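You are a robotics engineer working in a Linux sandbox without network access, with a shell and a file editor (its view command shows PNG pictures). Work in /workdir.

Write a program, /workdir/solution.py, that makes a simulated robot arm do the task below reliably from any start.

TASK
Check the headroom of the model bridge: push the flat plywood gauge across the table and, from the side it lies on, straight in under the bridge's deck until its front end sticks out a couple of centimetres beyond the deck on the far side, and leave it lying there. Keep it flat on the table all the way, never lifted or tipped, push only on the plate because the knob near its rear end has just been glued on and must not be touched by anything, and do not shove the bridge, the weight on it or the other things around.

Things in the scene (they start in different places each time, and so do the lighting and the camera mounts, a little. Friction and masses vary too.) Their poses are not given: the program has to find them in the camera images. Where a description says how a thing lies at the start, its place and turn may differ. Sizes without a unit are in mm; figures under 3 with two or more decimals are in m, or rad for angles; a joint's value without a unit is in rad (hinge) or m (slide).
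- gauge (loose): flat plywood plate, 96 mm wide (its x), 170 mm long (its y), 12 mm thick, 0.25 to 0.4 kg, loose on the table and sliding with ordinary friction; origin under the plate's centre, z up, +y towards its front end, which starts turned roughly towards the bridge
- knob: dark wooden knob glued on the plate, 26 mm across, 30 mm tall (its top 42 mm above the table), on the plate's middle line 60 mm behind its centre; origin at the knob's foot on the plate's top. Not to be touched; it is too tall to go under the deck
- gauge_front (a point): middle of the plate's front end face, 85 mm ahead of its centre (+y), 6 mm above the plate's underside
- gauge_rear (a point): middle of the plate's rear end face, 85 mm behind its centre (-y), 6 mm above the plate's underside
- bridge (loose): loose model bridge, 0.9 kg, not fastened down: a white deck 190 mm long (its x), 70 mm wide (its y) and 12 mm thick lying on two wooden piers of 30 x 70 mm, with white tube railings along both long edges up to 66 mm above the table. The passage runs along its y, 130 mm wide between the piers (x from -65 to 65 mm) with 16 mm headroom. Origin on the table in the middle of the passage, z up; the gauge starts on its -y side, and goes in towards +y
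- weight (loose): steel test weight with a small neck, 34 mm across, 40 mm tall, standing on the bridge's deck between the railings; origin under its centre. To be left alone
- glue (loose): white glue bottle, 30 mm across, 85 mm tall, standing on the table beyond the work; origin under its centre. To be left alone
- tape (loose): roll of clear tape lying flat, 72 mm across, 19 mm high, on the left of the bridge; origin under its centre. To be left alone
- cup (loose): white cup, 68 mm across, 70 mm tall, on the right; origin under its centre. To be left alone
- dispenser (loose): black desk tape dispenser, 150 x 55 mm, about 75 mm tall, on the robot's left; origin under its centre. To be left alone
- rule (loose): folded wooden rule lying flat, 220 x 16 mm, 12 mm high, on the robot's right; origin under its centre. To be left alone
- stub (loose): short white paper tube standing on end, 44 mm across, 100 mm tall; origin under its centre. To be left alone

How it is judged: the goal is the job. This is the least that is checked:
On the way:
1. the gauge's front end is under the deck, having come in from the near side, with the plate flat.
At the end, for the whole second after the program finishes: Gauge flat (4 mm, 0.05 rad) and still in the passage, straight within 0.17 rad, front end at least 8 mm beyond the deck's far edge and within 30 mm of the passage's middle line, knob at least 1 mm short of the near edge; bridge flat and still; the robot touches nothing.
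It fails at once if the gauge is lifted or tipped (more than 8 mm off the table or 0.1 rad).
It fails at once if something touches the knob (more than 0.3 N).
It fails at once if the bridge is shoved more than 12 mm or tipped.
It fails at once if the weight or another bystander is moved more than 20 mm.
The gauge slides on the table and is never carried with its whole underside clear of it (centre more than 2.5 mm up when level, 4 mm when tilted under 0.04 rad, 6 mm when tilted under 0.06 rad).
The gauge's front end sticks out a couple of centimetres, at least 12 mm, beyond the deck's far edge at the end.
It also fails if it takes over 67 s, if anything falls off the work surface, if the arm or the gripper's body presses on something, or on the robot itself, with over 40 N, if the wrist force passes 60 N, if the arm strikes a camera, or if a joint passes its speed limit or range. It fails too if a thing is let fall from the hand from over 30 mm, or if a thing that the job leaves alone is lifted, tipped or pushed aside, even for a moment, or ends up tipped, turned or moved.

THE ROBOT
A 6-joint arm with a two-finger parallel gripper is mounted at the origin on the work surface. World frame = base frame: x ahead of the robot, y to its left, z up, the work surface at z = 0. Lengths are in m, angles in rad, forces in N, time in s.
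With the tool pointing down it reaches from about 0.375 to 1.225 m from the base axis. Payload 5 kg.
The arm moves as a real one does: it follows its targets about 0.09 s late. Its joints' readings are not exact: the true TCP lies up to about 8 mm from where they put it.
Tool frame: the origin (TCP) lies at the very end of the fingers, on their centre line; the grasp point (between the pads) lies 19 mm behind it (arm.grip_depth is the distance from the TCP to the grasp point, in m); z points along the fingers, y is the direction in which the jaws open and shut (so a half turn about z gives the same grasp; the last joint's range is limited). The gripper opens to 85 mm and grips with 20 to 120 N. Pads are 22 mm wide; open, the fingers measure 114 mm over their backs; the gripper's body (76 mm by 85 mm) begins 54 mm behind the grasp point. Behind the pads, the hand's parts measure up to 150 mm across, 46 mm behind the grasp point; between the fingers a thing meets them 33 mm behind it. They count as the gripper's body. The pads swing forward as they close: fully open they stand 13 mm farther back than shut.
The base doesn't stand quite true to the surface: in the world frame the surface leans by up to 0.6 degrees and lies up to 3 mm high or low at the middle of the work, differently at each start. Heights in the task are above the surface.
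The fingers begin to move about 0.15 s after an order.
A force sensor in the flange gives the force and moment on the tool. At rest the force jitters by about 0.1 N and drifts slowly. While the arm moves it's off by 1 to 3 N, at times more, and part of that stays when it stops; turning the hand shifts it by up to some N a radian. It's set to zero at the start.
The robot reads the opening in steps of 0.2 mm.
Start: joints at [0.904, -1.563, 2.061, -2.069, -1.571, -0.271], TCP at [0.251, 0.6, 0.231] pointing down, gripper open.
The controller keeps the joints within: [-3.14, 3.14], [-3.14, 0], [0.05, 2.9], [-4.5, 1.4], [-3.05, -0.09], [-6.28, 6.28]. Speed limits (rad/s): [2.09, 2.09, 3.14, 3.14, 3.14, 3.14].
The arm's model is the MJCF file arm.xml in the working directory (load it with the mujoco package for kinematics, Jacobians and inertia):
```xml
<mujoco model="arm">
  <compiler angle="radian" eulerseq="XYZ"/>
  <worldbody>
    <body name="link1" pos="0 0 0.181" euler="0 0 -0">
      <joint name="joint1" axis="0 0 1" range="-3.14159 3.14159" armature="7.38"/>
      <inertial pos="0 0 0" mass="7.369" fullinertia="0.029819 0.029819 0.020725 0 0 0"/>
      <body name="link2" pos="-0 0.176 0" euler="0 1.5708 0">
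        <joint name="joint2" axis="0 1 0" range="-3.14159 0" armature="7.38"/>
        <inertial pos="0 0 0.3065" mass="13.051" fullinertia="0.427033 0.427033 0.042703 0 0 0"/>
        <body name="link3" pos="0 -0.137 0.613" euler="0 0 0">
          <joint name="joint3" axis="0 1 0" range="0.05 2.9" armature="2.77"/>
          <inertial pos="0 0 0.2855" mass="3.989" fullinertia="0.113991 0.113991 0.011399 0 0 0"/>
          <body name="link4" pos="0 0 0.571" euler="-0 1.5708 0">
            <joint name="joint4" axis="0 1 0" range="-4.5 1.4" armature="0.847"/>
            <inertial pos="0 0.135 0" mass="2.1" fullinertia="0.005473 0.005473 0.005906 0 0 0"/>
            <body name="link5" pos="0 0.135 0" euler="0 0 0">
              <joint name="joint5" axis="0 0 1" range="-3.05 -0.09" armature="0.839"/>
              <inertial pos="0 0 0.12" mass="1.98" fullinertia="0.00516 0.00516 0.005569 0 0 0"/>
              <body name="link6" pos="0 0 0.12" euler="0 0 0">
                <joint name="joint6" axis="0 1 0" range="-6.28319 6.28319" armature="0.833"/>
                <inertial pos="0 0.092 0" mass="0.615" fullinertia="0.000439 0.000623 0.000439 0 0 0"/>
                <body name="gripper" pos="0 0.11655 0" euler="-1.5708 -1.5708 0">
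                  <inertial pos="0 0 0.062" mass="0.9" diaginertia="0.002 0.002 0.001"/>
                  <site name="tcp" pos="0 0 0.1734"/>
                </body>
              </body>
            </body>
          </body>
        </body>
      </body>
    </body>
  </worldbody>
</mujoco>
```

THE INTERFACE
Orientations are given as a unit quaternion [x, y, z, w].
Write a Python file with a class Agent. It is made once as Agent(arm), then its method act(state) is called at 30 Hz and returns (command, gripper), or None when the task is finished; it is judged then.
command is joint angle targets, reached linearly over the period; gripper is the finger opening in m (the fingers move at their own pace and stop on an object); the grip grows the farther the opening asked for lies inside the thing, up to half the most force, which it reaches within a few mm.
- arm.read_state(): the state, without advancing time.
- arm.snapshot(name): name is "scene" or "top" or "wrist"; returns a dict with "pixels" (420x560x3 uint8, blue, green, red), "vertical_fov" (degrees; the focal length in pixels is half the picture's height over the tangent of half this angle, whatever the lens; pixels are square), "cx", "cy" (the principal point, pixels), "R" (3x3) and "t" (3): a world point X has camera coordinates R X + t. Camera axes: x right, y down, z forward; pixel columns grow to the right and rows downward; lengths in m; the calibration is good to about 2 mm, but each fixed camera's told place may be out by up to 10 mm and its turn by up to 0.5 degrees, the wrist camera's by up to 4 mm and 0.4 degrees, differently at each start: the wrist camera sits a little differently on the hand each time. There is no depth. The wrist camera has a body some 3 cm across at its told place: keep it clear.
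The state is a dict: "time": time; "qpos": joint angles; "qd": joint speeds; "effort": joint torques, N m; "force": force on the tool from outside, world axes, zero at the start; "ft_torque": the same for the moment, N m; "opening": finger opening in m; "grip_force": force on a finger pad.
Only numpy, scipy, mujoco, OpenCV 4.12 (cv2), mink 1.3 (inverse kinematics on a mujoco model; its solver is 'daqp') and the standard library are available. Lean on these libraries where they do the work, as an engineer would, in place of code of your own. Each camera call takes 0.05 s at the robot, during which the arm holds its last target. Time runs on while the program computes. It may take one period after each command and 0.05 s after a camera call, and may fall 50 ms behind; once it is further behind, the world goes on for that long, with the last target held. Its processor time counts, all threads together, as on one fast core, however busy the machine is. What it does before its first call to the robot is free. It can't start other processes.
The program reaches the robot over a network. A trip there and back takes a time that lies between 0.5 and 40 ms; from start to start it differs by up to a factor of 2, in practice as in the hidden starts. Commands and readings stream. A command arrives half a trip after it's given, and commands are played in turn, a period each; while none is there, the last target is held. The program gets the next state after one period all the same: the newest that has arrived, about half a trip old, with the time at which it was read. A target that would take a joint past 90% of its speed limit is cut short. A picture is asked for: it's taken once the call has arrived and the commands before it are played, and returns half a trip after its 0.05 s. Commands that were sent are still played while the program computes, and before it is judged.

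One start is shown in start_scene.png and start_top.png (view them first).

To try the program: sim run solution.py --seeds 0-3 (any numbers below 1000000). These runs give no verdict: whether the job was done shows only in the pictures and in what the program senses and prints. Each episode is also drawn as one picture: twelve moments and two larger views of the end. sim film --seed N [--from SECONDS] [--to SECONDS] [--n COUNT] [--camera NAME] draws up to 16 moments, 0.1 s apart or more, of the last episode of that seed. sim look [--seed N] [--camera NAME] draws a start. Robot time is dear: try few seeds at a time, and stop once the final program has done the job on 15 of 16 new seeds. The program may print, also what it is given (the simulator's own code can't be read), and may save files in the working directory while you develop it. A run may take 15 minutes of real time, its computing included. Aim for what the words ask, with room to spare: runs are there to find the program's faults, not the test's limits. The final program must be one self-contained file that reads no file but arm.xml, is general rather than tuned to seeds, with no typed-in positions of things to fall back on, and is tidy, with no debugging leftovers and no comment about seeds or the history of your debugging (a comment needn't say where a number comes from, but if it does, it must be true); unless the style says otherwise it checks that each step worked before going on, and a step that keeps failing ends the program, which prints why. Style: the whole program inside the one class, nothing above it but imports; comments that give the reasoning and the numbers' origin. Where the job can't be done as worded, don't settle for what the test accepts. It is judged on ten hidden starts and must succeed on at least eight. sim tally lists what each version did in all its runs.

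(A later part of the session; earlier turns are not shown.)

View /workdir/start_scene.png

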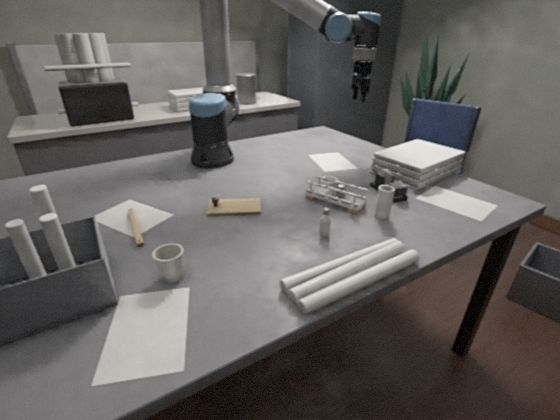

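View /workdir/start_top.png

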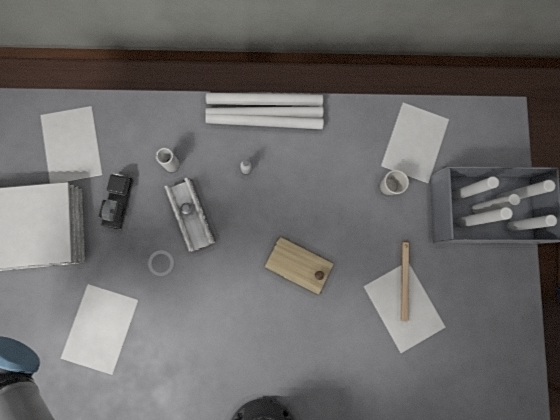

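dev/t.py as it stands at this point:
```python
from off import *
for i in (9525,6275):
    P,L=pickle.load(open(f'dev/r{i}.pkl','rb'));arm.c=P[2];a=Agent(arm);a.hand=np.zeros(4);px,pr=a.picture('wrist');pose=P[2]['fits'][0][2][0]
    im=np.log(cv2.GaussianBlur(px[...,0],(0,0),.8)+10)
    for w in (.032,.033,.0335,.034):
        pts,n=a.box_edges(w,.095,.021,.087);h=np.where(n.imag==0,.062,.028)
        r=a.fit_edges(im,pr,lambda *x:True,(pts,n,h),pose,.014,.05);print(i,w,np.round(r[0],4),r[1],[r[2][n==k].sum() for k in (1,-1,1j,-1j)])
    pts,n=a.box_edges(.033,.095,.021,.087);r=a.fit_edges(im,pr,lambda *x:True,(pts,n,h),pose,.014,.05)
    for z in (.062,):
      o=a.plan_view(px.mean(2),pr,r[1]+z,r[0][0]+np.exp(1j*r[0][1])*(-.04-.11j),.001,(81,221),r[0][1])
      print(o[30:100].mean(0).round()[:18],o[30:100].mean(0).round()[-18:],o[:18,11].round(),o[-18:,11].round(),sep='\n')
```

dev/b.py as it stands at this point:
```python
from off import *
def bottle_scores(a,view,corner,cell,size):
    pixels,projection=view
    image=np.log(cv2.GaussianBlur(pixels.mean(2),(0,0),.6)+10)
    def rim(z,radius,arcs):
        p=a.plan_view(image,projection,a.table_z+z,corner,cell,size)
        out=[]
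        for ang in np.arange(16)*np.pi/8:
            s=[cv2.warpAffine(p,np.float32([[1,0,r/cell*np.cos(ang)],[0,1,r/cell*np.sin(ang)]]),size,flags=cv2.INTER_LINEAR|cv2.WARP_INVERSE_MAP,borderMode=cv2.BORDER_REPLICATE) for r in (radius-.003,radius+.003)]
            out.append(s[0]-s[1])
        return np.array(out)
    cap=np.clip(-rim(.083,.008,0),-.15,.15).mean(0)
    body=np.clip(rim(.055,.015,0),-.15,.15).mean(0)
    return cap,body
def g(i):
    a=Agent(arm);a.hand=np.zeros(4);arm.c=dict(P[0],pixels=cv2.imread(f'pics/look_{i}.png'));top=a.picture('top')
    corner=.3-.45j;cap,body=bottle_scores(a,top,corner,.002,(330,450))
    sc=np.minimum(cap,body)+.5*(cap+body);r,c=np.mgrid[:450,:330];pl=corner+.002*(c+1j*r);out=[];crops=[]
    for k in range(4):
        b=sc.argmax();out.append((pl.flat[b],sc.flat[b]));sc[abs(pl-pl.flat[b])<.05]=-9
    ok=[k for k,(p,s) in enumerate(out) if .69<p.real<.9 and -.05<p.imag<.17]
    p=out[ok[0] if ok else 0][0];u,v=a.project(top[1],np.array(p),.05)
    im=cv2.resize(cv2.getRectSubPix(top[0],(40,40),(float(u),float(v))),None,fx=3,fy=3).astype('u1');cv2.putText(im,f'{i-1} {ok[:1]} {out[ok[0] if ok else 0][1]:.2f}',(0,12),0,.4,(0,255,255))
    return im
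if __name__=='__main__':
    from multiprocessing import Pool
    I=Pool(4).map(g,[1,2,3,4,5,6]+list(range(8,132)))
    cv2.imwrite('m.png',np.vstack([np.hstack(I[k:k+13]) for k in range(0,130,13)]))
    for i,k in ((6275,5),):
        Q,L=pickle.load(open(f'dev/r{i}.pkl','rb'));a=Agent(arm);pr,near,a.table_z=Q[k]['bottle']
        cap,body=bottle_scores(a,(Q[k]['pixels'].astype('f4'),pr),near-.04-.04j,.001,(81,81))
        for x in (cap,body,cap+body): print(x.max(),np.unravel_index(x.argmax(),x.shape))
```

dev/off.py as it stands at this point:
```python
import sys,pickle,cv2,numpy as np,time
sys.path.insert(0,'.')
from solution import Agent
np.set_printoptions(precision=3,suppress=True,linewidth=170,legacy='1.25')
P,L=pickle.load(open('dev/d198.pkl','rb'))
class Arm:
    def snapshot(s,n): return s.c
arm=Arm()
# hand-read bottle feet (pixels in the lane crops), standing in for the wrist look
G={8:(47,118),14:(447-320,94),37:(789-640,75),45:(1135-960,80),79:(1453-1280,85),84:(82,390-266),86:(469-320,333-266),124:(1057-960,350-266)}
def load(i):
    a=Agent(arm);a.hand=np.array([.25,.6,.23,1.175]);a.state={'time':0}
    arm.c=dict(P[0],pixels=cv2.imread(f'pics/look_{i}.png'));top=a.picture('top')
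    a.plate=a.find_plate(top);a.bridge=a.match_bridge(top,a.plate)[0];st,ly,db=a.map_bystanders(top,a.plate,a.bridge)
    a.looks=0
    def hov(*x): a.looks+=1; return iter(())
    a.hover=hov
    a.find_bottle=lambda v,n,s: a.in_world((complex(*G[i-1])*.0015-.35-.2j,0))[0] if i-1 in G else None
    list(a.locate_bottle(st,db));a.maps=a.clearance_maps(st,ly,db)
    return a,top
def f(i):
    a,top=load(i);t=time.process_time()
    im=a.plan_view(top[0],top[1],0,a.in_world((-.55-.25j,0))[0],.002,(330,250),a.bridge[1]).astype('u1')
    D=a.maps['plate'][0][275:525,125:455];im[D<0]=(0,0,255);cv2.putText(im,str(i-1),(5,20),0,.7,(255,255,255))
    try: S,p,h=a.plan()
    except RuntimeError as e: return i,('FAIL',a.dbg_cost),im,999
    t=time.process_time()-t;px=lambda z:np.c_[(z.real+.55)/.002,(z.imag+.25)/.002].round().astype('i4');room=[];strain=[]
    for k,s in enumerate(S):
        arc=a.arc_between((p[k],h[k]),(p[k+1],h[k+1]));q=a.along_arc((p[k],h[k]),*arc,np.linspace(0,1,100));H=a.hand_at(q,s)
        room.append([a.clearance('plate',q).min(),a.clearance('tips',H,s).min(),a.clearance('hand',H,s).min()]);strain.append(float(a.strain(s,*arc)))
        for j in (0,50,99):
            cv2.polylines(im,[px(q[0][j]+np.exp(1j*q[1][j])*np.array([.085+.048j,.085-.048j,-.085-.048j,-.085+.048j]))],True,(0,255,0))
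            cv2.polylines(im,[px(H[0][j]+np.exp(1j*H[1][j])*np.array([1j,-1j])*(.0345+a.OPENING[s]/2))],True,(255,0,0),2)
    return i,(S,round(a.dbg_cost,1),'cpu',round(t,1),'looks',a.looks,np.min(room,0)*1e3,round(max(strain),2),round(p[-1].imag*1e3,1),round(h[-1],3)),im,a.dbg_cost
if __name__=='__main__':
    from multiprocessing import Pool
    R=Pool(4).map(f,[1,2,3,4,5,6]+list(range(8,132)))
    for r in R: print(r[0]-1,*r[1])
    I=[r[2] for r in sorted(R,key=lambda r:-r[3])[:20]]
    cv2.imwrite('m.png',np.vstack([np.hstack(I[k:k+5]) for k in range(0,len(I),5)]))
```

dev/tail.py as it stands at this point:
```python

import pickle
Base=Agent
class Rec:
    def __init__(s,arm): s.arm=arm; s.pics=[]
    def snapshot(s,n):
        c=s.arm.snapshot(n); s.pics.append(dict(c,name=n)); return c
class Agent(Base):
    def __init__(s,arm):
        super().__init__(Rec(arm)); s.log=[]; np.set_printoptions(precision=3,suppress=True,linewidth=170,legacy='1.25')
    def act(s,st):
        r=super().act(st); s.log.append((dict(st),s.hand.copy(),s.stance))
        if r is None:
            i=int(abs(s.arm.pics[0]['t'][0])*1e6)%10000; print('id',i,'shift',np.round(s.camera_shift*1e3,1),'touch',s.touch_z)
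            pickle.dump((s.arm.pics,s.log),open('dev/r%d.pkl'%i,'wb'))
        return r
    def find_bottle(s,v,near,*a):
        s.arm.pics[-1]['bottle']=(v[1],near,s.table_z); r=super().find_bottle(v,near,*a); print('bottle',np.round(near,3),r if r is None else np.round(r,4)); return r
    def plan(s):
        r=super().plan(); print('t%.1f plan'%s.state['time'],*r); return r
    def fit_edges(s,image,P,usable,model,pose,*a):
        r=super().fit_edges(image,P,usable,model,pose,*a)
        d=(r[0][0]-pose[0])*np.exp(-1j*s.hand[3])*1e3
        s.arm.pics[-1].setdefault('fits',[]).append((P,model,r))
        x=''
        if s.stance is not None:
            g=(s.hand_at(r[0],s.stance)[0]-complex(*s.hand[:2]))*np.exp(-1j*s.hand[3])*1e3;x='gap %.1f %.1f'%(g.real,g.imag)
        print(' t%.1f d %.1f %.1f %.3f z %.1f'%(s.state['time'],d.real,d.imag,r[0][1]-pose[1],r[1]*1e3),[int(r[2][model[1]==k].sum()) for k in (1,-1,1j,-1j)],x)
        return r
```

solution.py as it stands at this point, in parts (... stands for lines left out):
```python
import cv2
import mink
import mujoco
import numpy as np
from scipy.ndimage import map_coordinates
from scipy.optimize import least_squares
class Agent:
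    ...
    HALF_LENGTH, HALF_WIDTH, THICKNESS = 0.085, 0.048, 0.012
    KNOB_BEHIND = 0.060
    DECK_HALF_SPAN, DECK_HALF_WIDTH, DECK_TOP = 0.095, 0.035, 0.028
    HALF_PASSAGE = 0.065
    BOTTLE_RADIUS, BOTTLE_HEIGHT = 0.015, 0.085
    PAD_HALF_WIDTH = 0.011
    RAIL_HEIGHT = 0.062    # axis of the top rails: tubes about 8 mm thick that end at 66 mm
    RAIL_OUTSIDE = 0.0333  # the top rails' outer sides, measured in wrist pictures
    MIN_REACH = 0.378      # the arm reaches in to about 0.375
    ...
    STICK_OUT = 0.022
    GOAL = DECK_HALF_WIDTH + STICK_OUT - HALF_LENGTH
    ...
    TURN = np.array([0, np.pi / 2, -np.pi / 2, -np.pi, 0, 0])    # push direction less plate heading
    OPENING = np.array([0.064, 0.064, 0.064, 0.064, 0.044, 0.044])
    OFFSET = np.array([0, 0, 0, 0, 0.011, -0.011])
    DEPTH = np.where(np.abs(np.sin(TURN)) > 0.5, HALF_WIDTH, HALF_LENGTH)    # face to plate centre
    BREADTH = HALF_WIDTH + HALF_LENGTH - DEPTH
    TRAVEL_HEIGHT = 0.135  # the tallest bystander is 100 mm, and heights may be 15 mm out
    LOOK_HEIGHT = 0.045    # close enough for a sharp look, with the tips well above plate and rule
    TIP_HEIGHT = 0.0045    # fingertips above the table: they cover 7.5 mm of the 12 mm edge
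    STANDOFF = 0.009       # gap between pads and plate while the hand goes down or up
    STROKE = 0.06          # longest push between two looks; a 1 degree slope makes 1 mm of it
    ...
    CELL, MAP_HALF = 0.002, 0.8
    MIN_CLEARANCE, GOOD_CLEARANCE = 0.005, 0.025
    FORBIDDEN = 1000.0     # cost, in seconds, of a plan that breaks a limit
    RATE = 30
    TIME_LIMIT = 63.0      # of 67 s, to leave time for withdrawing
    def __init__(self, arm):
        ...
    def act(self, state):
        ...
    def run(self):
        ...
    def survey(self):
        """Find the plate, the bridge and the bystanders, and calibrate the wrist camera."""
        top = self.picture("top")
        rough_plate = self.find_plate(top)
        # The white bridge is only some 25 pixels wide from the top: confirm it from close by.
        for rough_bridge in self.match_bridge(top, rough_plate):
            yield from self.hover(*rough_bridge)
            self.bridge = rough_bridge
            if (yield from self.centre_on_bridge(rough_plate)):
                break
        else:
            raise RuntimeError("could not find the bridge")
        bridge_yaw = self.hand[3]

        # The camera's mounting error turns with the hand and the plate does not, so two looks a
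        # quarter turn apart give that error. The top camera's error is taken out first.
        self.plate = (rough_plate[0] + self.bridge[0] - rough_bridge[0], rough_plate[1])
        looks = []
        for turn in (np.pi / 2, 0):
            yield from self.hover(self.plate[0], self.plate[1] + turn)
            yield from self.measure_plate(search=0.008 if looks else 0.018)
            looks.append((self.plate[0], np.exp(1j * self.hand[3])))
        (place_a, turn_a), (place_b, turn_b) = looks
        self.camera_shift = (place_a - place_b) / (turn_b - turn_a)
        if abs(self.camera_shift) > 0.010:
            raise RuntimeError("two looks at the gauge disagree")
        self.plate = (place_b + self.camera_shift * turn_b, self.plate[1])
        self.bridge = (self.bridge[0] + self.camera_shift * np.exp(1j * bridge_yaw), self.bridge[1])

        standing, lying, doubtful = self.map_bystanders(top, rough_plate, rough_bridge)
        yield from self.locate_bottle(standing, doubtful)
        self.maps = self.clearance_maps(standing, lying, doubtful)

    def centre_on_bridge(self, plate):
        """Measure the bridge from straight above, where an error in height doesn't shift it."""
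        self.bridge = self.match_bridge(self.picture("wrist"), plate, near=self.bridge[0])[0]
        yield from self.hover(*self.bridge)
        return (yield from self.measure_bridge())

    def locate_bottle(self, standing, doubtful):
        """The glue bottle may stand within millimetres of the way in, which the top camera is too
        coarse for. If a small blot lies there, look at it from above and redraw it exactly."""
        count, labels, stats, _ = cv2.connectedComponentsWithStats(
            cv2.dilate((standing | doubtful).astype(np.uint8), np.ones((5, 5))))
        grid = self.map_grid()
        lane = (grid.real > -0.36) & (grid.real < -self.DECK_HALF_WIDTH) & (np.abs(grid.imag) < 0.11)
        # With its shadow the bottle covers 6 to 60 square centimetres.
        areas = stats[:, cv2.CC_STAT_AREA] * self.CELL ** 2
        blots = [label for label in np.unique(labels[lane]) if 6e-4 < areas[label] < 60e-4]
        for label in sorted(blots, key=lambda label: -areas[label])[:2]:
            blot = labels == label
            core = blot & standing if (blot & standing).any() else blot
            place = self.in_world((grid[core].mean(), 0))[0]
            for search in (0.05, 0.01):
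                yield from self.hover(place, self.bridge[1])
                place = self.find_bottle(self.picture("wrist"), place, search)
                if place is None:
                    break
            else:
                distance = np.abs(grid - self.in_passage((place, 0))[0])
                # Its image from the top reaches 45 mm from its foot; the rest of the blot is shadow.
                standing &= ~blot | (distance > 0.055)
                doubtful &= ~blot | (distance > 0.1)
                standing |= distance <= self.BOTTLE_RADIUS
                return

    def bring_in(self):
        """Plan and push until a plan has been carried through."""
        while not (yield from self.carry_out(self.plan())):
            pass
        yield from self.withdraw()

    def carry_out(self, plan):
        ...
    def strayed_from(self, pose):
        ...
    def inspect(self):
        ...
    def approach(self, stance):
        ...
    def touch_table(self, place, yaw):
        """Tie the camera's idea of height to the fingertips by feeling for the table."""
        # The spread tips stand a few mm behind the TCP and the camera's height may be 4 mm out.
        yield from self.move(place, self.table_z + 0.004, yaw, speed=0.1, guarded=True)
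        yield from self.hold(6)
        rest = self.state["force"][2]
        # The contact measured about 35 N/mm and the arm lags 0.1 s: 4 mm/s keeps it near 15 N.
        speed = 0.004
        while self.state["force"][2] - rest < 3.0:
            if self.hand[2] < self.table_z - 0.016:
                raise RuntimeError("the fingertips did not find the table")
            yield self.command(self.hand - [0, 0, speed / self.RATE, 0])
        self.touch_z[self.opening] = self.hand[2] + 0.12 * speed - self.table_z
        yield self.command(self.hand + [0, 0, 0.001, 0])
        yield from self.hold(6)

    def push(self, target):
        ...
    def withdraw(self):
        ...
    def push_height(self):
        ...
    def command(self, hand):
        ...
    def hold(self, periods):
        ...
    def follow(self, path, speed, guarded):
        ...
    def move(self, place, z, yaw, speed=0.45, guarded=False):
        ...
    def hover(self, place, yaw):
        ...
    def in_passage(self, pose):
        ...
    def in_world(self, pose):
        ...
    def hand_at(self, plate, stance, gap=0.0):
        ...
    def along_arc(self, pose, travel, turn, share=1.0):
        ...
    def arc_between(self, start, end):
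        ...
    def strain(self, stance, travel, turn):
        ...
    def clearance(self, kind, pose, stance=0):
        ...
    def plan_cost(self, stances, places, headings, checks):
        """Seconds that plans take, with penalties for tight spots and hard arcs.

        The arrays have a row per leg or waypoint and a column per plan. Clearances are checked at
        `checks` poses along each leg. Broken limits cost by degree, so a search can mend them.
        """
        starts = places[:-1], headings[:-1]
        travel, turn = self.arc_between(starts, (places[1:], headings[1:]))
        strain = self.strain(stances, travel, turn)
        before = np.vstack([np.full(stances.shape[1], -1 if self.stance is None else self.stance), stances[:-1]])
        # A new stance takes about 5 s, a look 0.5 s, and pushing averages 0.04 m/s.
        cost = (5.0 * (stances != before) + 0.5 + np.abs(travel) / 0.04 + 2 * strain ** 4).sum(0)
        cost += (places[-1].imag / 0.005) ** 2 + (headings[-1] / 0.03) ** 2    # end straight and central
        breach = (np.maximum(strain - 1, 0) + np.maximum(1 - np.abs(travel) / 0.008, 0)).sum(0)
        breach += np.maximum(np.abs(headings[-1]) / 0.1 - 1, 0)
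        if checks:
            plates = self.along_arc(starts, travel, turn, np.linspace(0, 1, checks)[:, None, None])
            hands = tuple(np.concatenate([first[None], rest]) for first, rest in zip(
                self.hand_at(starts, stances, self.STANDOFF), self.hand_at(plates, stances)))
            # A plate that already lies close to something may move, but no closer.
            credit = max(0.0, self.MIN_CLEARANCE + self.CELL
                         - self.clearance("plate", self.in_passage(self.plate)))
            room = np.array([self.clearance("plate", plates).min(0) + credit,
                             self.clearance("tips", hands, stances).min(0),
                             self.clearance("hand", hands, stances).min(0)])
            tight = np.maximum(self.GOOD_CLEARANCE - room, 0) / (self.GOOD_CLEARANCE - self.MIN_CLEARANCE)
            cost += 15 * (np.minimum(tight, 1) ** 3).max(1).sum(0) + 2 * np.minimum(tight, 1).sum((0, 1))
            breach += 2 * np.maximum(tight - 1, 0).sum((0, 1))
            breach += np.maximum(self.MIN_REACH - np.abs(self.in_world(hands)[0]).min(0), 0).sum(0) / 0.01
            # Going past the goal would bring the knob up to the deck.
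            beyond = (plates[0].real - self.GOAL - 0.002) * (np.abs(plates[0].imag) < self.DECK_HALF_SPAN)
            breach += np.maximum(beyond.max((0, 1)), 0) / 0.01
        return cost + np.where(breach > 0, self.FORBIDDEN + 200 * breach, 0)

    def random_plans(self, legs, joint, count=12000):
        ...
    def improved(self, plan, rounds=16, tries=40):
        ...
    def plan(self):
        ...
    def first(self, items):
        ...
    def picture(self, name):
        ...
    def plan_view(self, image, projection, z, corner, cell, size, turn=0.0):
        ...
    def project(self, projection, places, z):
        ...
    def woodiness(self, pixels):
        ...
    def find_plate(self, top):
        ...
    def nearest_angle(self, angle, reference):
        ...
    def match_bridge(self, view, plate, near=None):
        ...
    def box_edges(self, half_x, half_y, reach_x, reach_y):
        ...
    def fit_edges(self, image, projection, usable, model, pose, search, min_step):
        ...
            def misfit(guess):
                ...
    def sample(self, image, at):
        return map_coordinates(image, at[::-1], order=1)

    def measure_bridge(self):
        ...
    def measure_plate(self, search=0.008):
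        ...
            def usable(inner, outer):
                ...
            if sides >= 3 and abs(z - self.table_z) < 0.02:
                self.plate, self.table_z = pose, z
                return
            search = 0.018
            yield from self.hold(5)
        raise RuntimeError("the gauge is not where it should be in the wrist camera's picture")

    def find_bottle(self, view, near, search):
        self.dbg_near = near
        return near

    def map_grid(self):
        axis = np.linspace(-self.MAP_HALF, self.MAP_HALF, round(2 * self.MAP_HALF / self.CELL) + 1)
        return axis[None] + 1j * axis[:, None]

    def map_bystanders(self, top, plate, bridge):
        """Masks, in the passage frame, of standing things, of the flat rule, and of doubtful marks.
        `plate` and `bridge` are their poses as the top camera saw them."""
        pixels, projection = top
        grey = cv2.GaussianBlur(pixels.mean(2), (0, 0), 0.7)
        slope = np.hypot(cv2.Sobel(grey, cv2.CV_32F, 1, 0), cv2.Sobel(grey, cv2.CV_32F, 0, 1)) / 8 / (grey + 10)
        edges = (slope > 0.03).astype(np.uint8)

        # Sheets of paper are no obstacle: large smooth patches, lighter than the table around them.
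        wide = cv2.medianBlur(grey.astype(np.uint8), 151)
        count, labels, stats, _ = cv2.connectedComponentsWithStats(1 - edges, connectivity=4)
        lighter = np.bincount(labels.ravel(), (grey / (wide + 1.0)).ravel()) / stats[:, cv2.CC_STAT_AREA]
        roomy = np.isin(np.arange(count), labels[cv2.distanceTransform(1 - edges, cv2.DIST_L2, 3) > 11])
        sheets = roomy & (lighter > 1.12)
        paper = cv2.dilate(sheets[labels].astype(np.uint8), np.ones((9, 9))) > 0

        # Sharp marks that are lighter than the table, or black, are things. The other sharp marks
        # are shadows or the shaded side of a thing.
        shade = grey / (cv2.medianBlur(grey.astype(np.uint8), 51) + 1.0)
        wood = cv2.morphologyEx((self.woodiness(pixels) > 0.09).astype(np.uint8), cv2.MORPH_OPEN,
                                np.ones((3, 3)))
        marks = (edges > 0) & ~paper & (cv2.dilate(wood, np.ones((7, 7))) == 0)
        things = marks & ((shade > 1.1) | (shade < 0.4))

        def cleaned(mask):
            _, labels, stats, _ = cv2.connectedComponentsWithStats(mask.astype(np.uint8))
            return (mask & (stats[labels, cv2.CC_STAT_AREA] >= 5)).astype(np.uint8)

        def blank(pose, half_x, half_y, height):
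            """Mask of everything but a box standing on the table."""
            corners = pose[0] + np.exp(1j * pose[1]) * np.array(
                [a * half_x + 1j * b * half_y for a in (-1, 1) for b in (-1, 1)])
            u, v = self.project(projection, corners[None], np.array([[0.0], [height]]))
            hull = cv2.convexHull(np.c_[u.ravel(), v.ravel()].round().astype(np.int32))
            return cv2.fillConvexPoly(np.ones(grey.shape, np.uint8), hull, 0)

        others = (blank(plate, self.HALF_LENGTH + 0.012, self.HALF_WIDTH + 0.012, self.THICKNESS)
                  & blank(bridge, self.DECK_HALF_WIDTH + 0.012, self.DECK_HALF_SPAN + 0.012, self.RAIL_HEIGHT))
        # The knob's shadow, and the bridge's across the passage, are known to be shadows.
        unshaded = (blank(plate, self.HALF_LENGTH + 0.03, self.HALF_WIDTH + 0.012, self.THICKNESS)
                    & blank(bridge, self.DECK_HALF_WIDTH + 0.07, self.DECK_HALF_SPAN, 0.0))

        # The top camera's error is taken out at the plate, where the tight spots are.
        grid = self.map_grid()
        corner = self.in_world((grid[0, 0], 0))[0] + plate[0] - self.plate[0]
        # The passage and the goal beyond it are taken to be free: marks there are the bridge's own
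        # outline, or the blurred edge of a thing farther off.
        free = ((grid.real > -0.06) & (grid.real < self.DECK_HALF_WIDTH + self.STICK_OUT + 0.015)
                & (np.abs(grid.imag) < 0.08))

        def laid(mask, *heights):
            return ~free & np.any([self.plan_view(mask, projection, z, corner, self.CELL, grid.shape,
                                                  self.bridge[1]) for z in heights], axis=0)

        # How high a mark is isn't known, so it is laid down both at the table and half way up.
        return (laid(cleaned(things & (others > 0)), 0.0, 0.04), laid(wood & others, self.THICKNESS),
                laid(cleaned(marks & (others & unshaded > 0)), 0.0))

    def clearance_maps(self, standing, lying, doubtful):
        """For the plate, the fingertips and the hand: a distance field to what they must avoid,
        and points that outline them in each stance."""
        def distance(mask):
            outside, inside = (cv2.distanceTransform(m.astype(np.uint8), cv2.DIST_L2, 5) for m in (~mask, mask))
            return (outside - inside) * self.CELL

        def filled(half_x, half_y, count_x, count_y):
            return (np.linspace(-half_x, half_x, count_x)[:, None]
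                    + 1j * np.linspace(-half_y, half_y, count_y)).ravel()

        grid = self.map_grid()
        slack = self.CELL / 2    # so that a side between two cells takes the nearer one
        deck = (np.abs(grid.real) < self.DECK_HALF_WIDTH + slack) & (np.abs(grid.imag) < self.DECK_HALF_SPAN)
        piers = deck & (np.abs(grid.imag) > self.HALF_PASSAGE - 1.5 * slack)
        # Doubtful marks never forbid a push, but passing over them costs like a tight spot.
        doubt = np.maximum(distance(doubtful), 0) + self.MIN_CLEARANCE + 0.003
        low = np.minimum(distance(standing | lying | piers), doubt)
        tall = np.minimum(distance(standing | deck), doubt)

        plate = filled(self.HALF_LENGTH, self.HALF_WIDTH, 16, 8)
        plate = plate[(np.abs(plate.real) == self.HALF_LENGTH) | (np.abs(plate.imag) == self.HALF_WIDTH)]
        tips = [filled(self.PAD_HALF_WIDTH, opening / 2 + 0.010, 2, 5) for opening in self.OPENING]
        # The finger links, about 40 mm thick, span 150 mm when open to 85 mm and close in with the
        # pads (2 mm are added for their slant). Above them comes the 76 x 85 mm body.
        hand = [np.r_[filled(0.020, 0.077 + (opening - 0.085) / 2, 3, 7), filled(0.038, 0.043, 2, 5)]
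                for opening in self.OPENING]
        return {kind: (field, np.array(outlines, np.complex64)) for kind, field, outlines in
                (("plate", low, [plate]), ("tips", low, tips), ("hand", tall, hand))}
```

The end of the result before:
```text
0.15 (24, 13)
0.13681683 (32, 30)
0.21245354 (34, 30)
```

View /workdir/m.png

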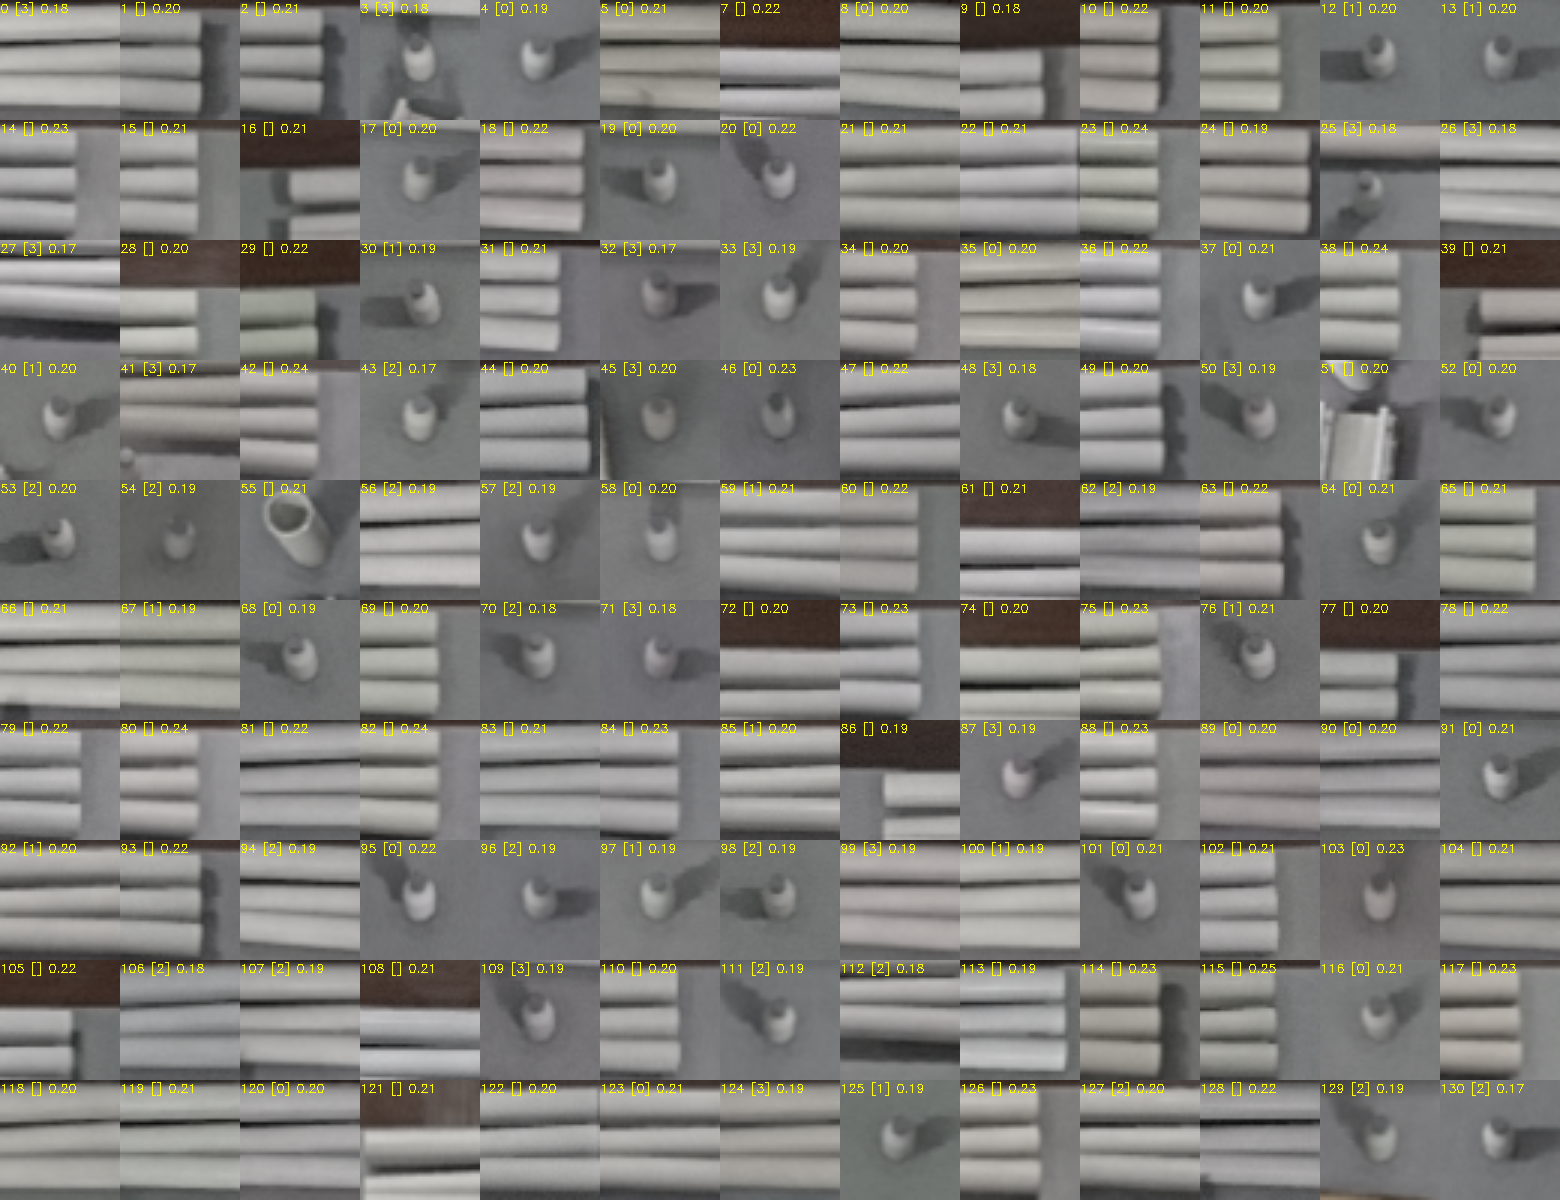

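```bash
cd /workdir; cat > dev/b.py <<'E'
from off import *
def g(i):
    a=Agent(arm);a.hand=np.zeros(4);arm.c=dict(P[0],pixels=cv2.imread(f'pics/look_{i}.png'));top=a.picture('top');a.hand[3]=1.2
    pp=a.find_plate(top)
    grey = cv2.GaussianBlur(top[0].mean(2), (0, 0), 0.7)
    slope = np.hypot(cv2.Sobel(grey, cv2.CV_32F, 1, 0), cv2.Sobel(grey, cv2.CV_32F, 0, 1)) / 8 / (grey + 10)
    corner=.3-.45j;S=a.plan_view(np.minimum(slope,.06),top[1],.045,corner,.002,(330,450))
    k=np.arange(-25,26)*.002;R=np.hypot(k[None],k[:,None]);disc=R<.018;ring=(R>.028)&(R<.045)
    sc=cv2.filter2D(S,-1,(disc/disc.sum()-1.3*ring/ring.sum()).astype('f4'))
    r,c=np.mgrid[:450,:330];pl=corner+.002*(c+1j*r);out=[];sc[abs(pl-pp[0])<.085]=-9
    for k in range(4):
        b=sc.argmax();out.append((pl.flat[b],sc.flat[b]));sc[abs(pl-pl.flat[b])<.05]=-9
    ok=[k for k,(p,s) in enumerate(out) if .69<p.real<.9 and -.05<p.imag<.17]
    p=out[ok[0] if ok else 0][0];u,v=a.project(top[1],np.array(p),.045)
    im=cv2.resize(cv2.getRectSubPix(top[0],(40,40),(float(u),float(v))),None,fx=3,fy=3).astype('u1');cv2.putText(im,f'{i-1} {ok[:1]} {out[ok[0] if ok else 0][1]*1e3:.0f} {out[1][1]*1e3:.0f}',(0,12),0,.4,(0,255,255))
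    return im
if __name__=='__main__':
    from multiprocessing import Pool
    I=Pool(4).map(g,[1,2,3,4,5,6]+list(range(8,132)))
    cv2.imwrite('m.png',np.vstack([np.hstack(I[k:k+13]) for k in range(0,130,13)]))
E
OMP_NUM_THREADS=1 python dev/b.py
```

View /workdir/m.png

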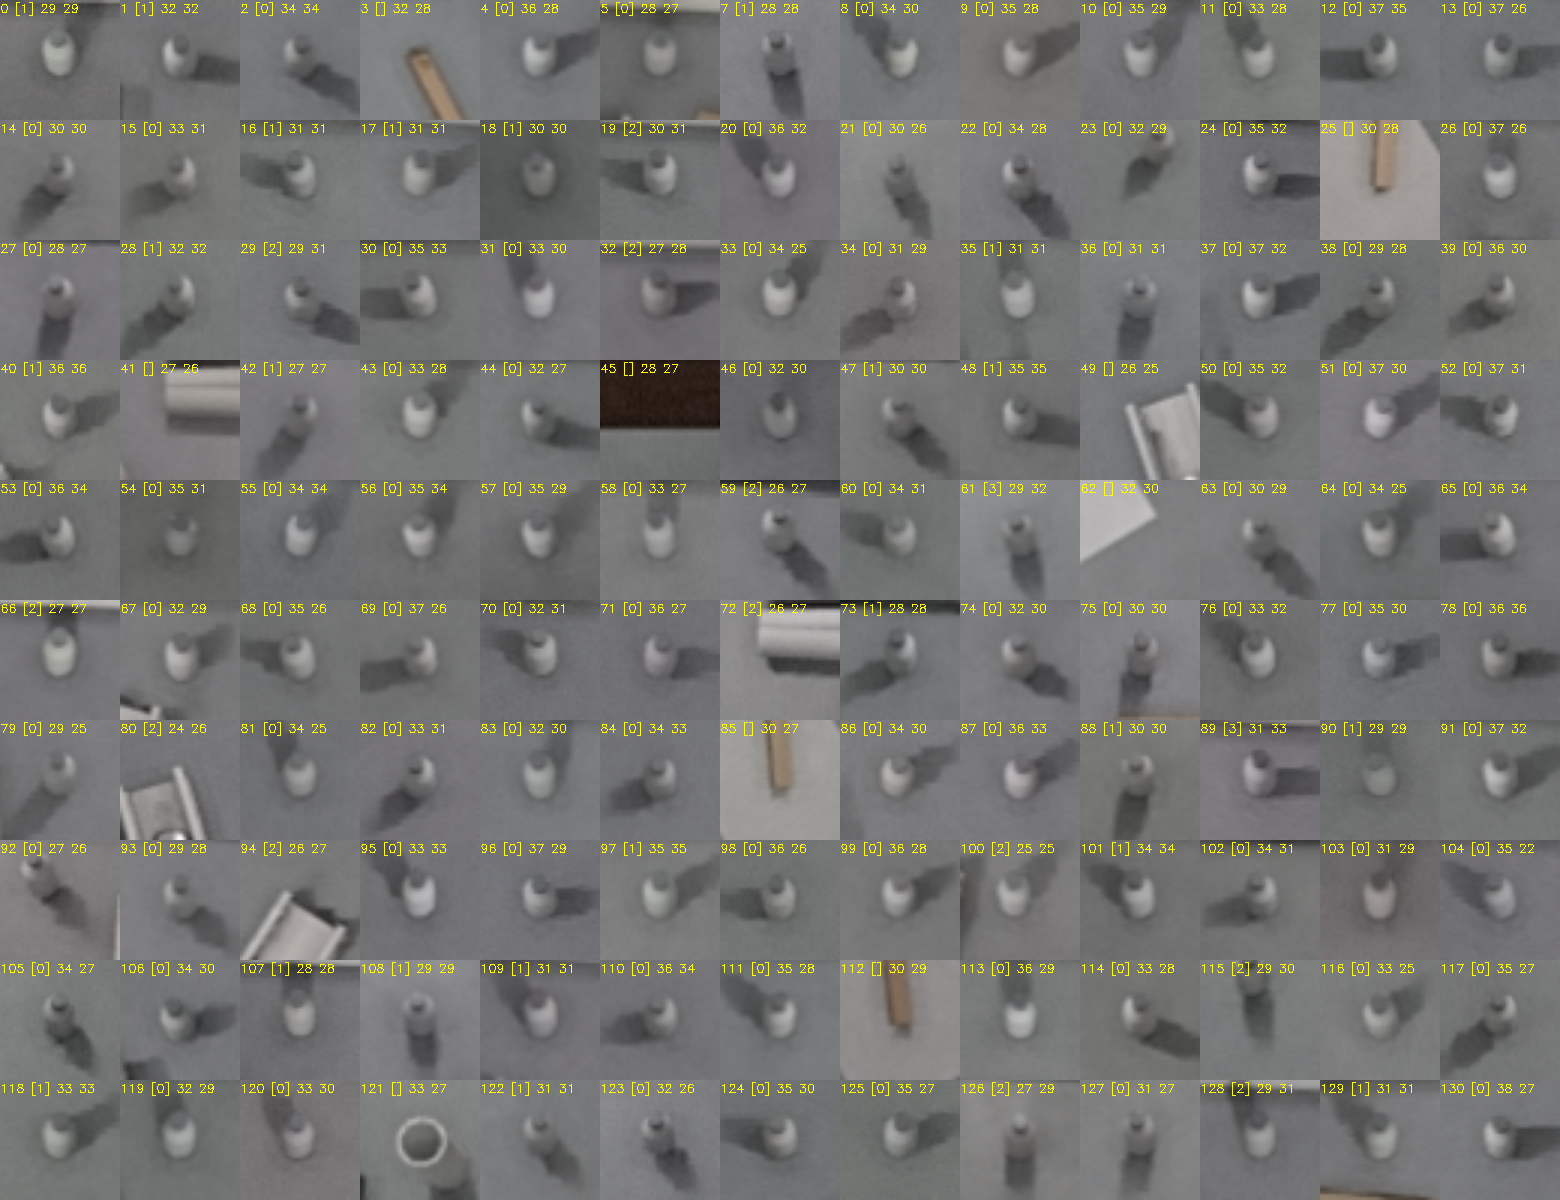

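```bash
cd /workdir; python - <<'E'
s=open('solution.py').read()
def rep(a,b):
    global s
    assert s.count(a)==1,a
    s=s.replace(a,b)
def span(a,b,new):
    global s
    i=s.index(a);j=s.index(b,i) if b else len(s)
    s=s[:i]+new+s[j:]
rep('''        standing, lying, doubtful = self.map_bystanders(top, rough_plate, rough_bridge)
        yield from self.locate_bottle(standing, doubtful)
''','''        standing, lying, doubtful, sharpness = self.map_bystanders(top, rough_plate, rough_bridge)
        yield from self.locate_bottle(standing, doubtful, sharpness)
''')
span("    def locate_bottle","    def bring_in",'''    def locate_bottle(self, standing, doubtful, sharpness):
        """The glue bottle may stand within millimetres of the way in, and from the top it can be as
        grey as the table. Look down on the likely spots, and redraw it exactly in the masks."""
        grid = self.map_grid()
        # It is the only small mark with bare table around it.
        axis = np.arange(-0.046, 0.047, self.CELL)
        radius = np.hypot(axis[None], axis[:, None])
        disc, ring = radius < 0.018, (radius > 0.028) & (radius < 0.045)
        likeness = cv2.filter2D(sharpness, -1, (disc / disc.sum() - 1.3 * ring / ring.sum()).astype(np.float32))
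        in_the_way = ((np.abs(grid - self.in_passage(self.plate)[0]) < 0.25) | (np.abs(grid + 0.2) < 0.25))
        likeness *= in_the_way & (grid.real < 0) & (np.abs(self.in_world((grid, 0))[0]) > self.MIN_REACH + 0.05)
        for _ in range(2):
            # In sample pictures the bottle scored 0.02 to 0.04 when it stood free.
            if likeness.max() < 0.013:
                return
            spot = grid.flat[likeness.argmax()]
            likeness[np.abs(grid - spot) < 0.06] = 0
            place = self.in_world((spot, 0))[0]
            for search in (0.045, 0.01):
                yield from self.hover(place, self.bridge[1])
                place = self.find_bottle(self.picture("wrist"), place, search)
                if place is None:
                    break
            else:
                distance = np.abs(grid - self.in_passage((place, 0))[0])
                # Its image from the top reaches 40 mm from its foot, and its shadow 100 mm.
                standing &= distance > 0.04
                doubtful &= (distance > 0.1) | (self.distance_to(standing) < 0.015)
                standing |= distance <= self.BOTTLE_RADIUS + self.CELL / 2
                return

''')
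span("    def find_bottle","    def map_grid",'''    def find_bottle(self, view, near, search):
        """The bottle's place seen from above, a grey cap inside a lighter shoulder, or None."""
        pixels, projection = view
        image = np.log(cv2.GaussianBlur(pixels.mean(2), (0, 0), 0.8) + 10)
        axis = np.arange(-search, search, 0.001)
        places = (near + axis[None] + 1j * axis[:, None]).reshape(-1, 1)
        spokes = np.exp(2j * np.pi * np.arange(20) / 20)

        def drop(radius, height):
            inside, outside = (self.sample(image, self.project(projection, places + r * spokes, self.table_z + height))
                               for r in (radius - 0.0015, radius + 0.0015))
            return np.clip(inside - outside, -0.1, 0.1)

        # Measured in wrist pictures: the cap is 16 mm across, and the body is full width at 55 mm.
        cap = -drop(0.008, self.BOTTLE_HEIGHT).mean(1)
        body = drop(self.BOTTLE_RADIUS, 0.055).mean(1)
        best = (cap + body).argmax()
        self.dbg_bottle = cap[best], body[best]
        return places[best, 0] if min(cap[best], body[best]) > 0.025 else None

    def distance_to(self, mask):
        """Distance from each cell of a map to a mask; negative inside it."""
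        outside, inside = (cv2.distanceTransform(m.astype(np.uint8), cv2.DIST_L2, 5) for m in (~mask, mask))
        return (outside - inside) * self.CELL

''')
span("        def distance(mask):","        def filled","")
s=s.replace("distance(doubtful)","self.distance_to(doubtful)").replace("distance(standing |","self.distance_to(standing |")
rep('''of standing things, of the flat rule, and of doubtful marks.
        `plate` and''','''of standing things, of the flat rule and of doubtful marks,
        and a map of how sharp the marks are. `plate` and''')
rep('''        marks = (edges > 0) & ~paper & (cv2.dilate(wood, np.ones((7, 7))) == 0)
        things = marks & ((shade > 1.1) | (shade < 0.4))
''','')
rep('''        # Sharp marks that are lighter than the table, or black, are things. The other sharp marks
        # are shadows or the shaded side of a thing.
        shade = grey / (cv2.medianBlur(grey.astype(np.uint8), 51) + 1.0)
''','')
span("        # The knob's shadow, and the bridge's","        # The top camera's error is taken out at",'''        unexplained = (others > 0) & ~paper & (cv2.dilate(wood, np.ones((7, 7))) == 0)
        marks = unexplained & (edges > 0)
        # Marks lighter than the table, or black, are things. The others are in doubt: they are
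        # shadows or the shaded side of a thing.
        shade = grey / (cv2.medianBlur(grey.astype(np.uint8), 51) + 1.0)
        things = marks & ((shade > 1.1) | (shade < 0.4))

''')
span("        def laid(mask","    def clearance_maps",'''        # Doubtful marks around the plate and before the bridge are the shadows of knob and railings.
        from_plate = (grid - self.in_passage(self.plate)[0]) * np.exp(-1j * self.in_passage(self.plate)[1])
        shadowed = ((np.abs(from_plate.real) < self.HALF_LENGTH + 0.035)
                    & (np.abs(from_plate.imag) < self.HALF_WIDTH + 0.025)
                    | (grid.real > -0.115) & (grid.real < 0) & (np.abs(grid.imag) < 0.15))

        def laid(image, z):
            return self.plan_view(image, projection, z, corner, self.CELL, grid.shape, self.bridge[1])

        # How high a mark is isn't known, so it is laid down both at the table and half way up.
        standing = laid(cleaned(things), 0.0) | laid(cleaned(things), 0.04) > 0
        lying = laid(wood & others, self.THICKNESS) > 0
        doubtful = (laid(cleaned(marks), 0.0) > 0) & ~shadowed
        sharpness = laid(np.minimum(slope, 0.06) * unexplained, self.BOTTLE_HEIGHT / 2)
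        return standing & ~free, lying & ~free, doubtful & ~free, sharpness

''')
rep("return map_coordinates(image, at[::-1], order=1)","return map_coordinates(image, np.array(at)[::-1], order=1)")
rep('''        cost += (places[-1].imag''','''        cost += 2.0 * (self.OFFSET[stances] != 0).any(0)    # the wide stances are the steadier
        cost += (places[-1].imag''')
span("        # The spread tips stand a few","        yield from self.hold(6)\n        rest",'''        # The tips stand 13 mm behind the TCP when fully open, about as the opening's cube; the
        # search allows 6 mm either way for the error in the camera's height.
        expected = self.table_z - 0.013 * (self.opening / 0.085) ** 3
        yield from self.move(place, expected + 0.007, yaw, speed=0.1, guarded=True)
''')
rep("self.hand[2] < self.table_z - 0.016","self.hand[2] < expected - 0.007")
rep("search allows 6 mm","search allows 7 mm")
open('solution.py','w').write(s)
s=open('dev/off.py').read()
rep("st,ly,db=","st,ly,db,sh=");rep("a.locate_bottle(st,db)","a.locate_bottle(st,db,sh)")
rep("if i-1 in G else None","if i-1 in G else (n if .69<n.real<.9 and -.05<n.imag<.17 else None)")
rep("im[D<0]=(0,0,255);","im[abs(D-.008)<.0002]=(0,200,255);im[D<0]=(0,0,255);")
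rep("for r in R: print(r[0]-1,*r[1])","for r in R:\n        if r[3]>27: print(r[0]-1,*r[1])\n    print(np.bincount([r[1][5] for r in R if r[3]<999]))")
open('dev/off.py','w').write(s)
s=open('dev/tail.py').read()
rep("np.round(r,4));","np.round(r,4),np.round(s.dbg_bottle,3));")
open('dev/tail.py','w').write(s)
E
OMP_NUM_THREADS=1 python dev/off.py; cat > dev/t.py <<'E'
from off import *
Q,L=pickle.load(open(f'dev/r6275.pkl','rb'));a=Agent(arm);pr,near,a.table_z=Q[5]['bottle'];print(near,a.find_bottle((Q[5]['pixels'].astype('f4'),pr),near,.045),a.dbg_bottle)
E
python dev/t.py
```

View /workdir/m.png

```text
14 [2 4] 42.6 cpu 2.6 looks 2 [11.588 34.363  8.394] 0.97 1.2 -0.06
51 [1 5 5] 32.6 cpu 1.1 looks 2 [16. 50. 38.] 0.7 0.6 0.003
75 FAIL 1119.8052435824457
79 [2 4 4] 41.5 cpu 2.4 looks 2 [ 8.    43.544 18.781] 0.74 0.9 -0.023
83 [2 2 0] 27.5 cpu 1.1 looks 2 [15.181 82.332 52.   ] 0.42 -0.2 -0.0
84 [2 4 4] 47.3 cpu 2.6 looks 2 [ 7.194 33.6    8.4  ] 0.97 -4.2 -0.039
92 FAIL 1066.4730508893817
104 [1 0] 31.2 cpu 1.1 looks 2 [16.    37.163 13.6  ] 0.5 0.5 -0.0
113 [3 1 0] 32.8 cpu 1.1 looks 3 [14.    50.4   29.163] 0.47 -0.3 -0.0
129 [0 1 0] 29.4 cpu 1.1 looks 2 [16.    49.15  22.788] 0.69 -0.0 -0.001
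[  3   5 116   4]
(0.7702515879947496+0.03986719454667442j) (0.7592515879947496+0.03286719454667446j) (0.045530375, 0.09343676)
```

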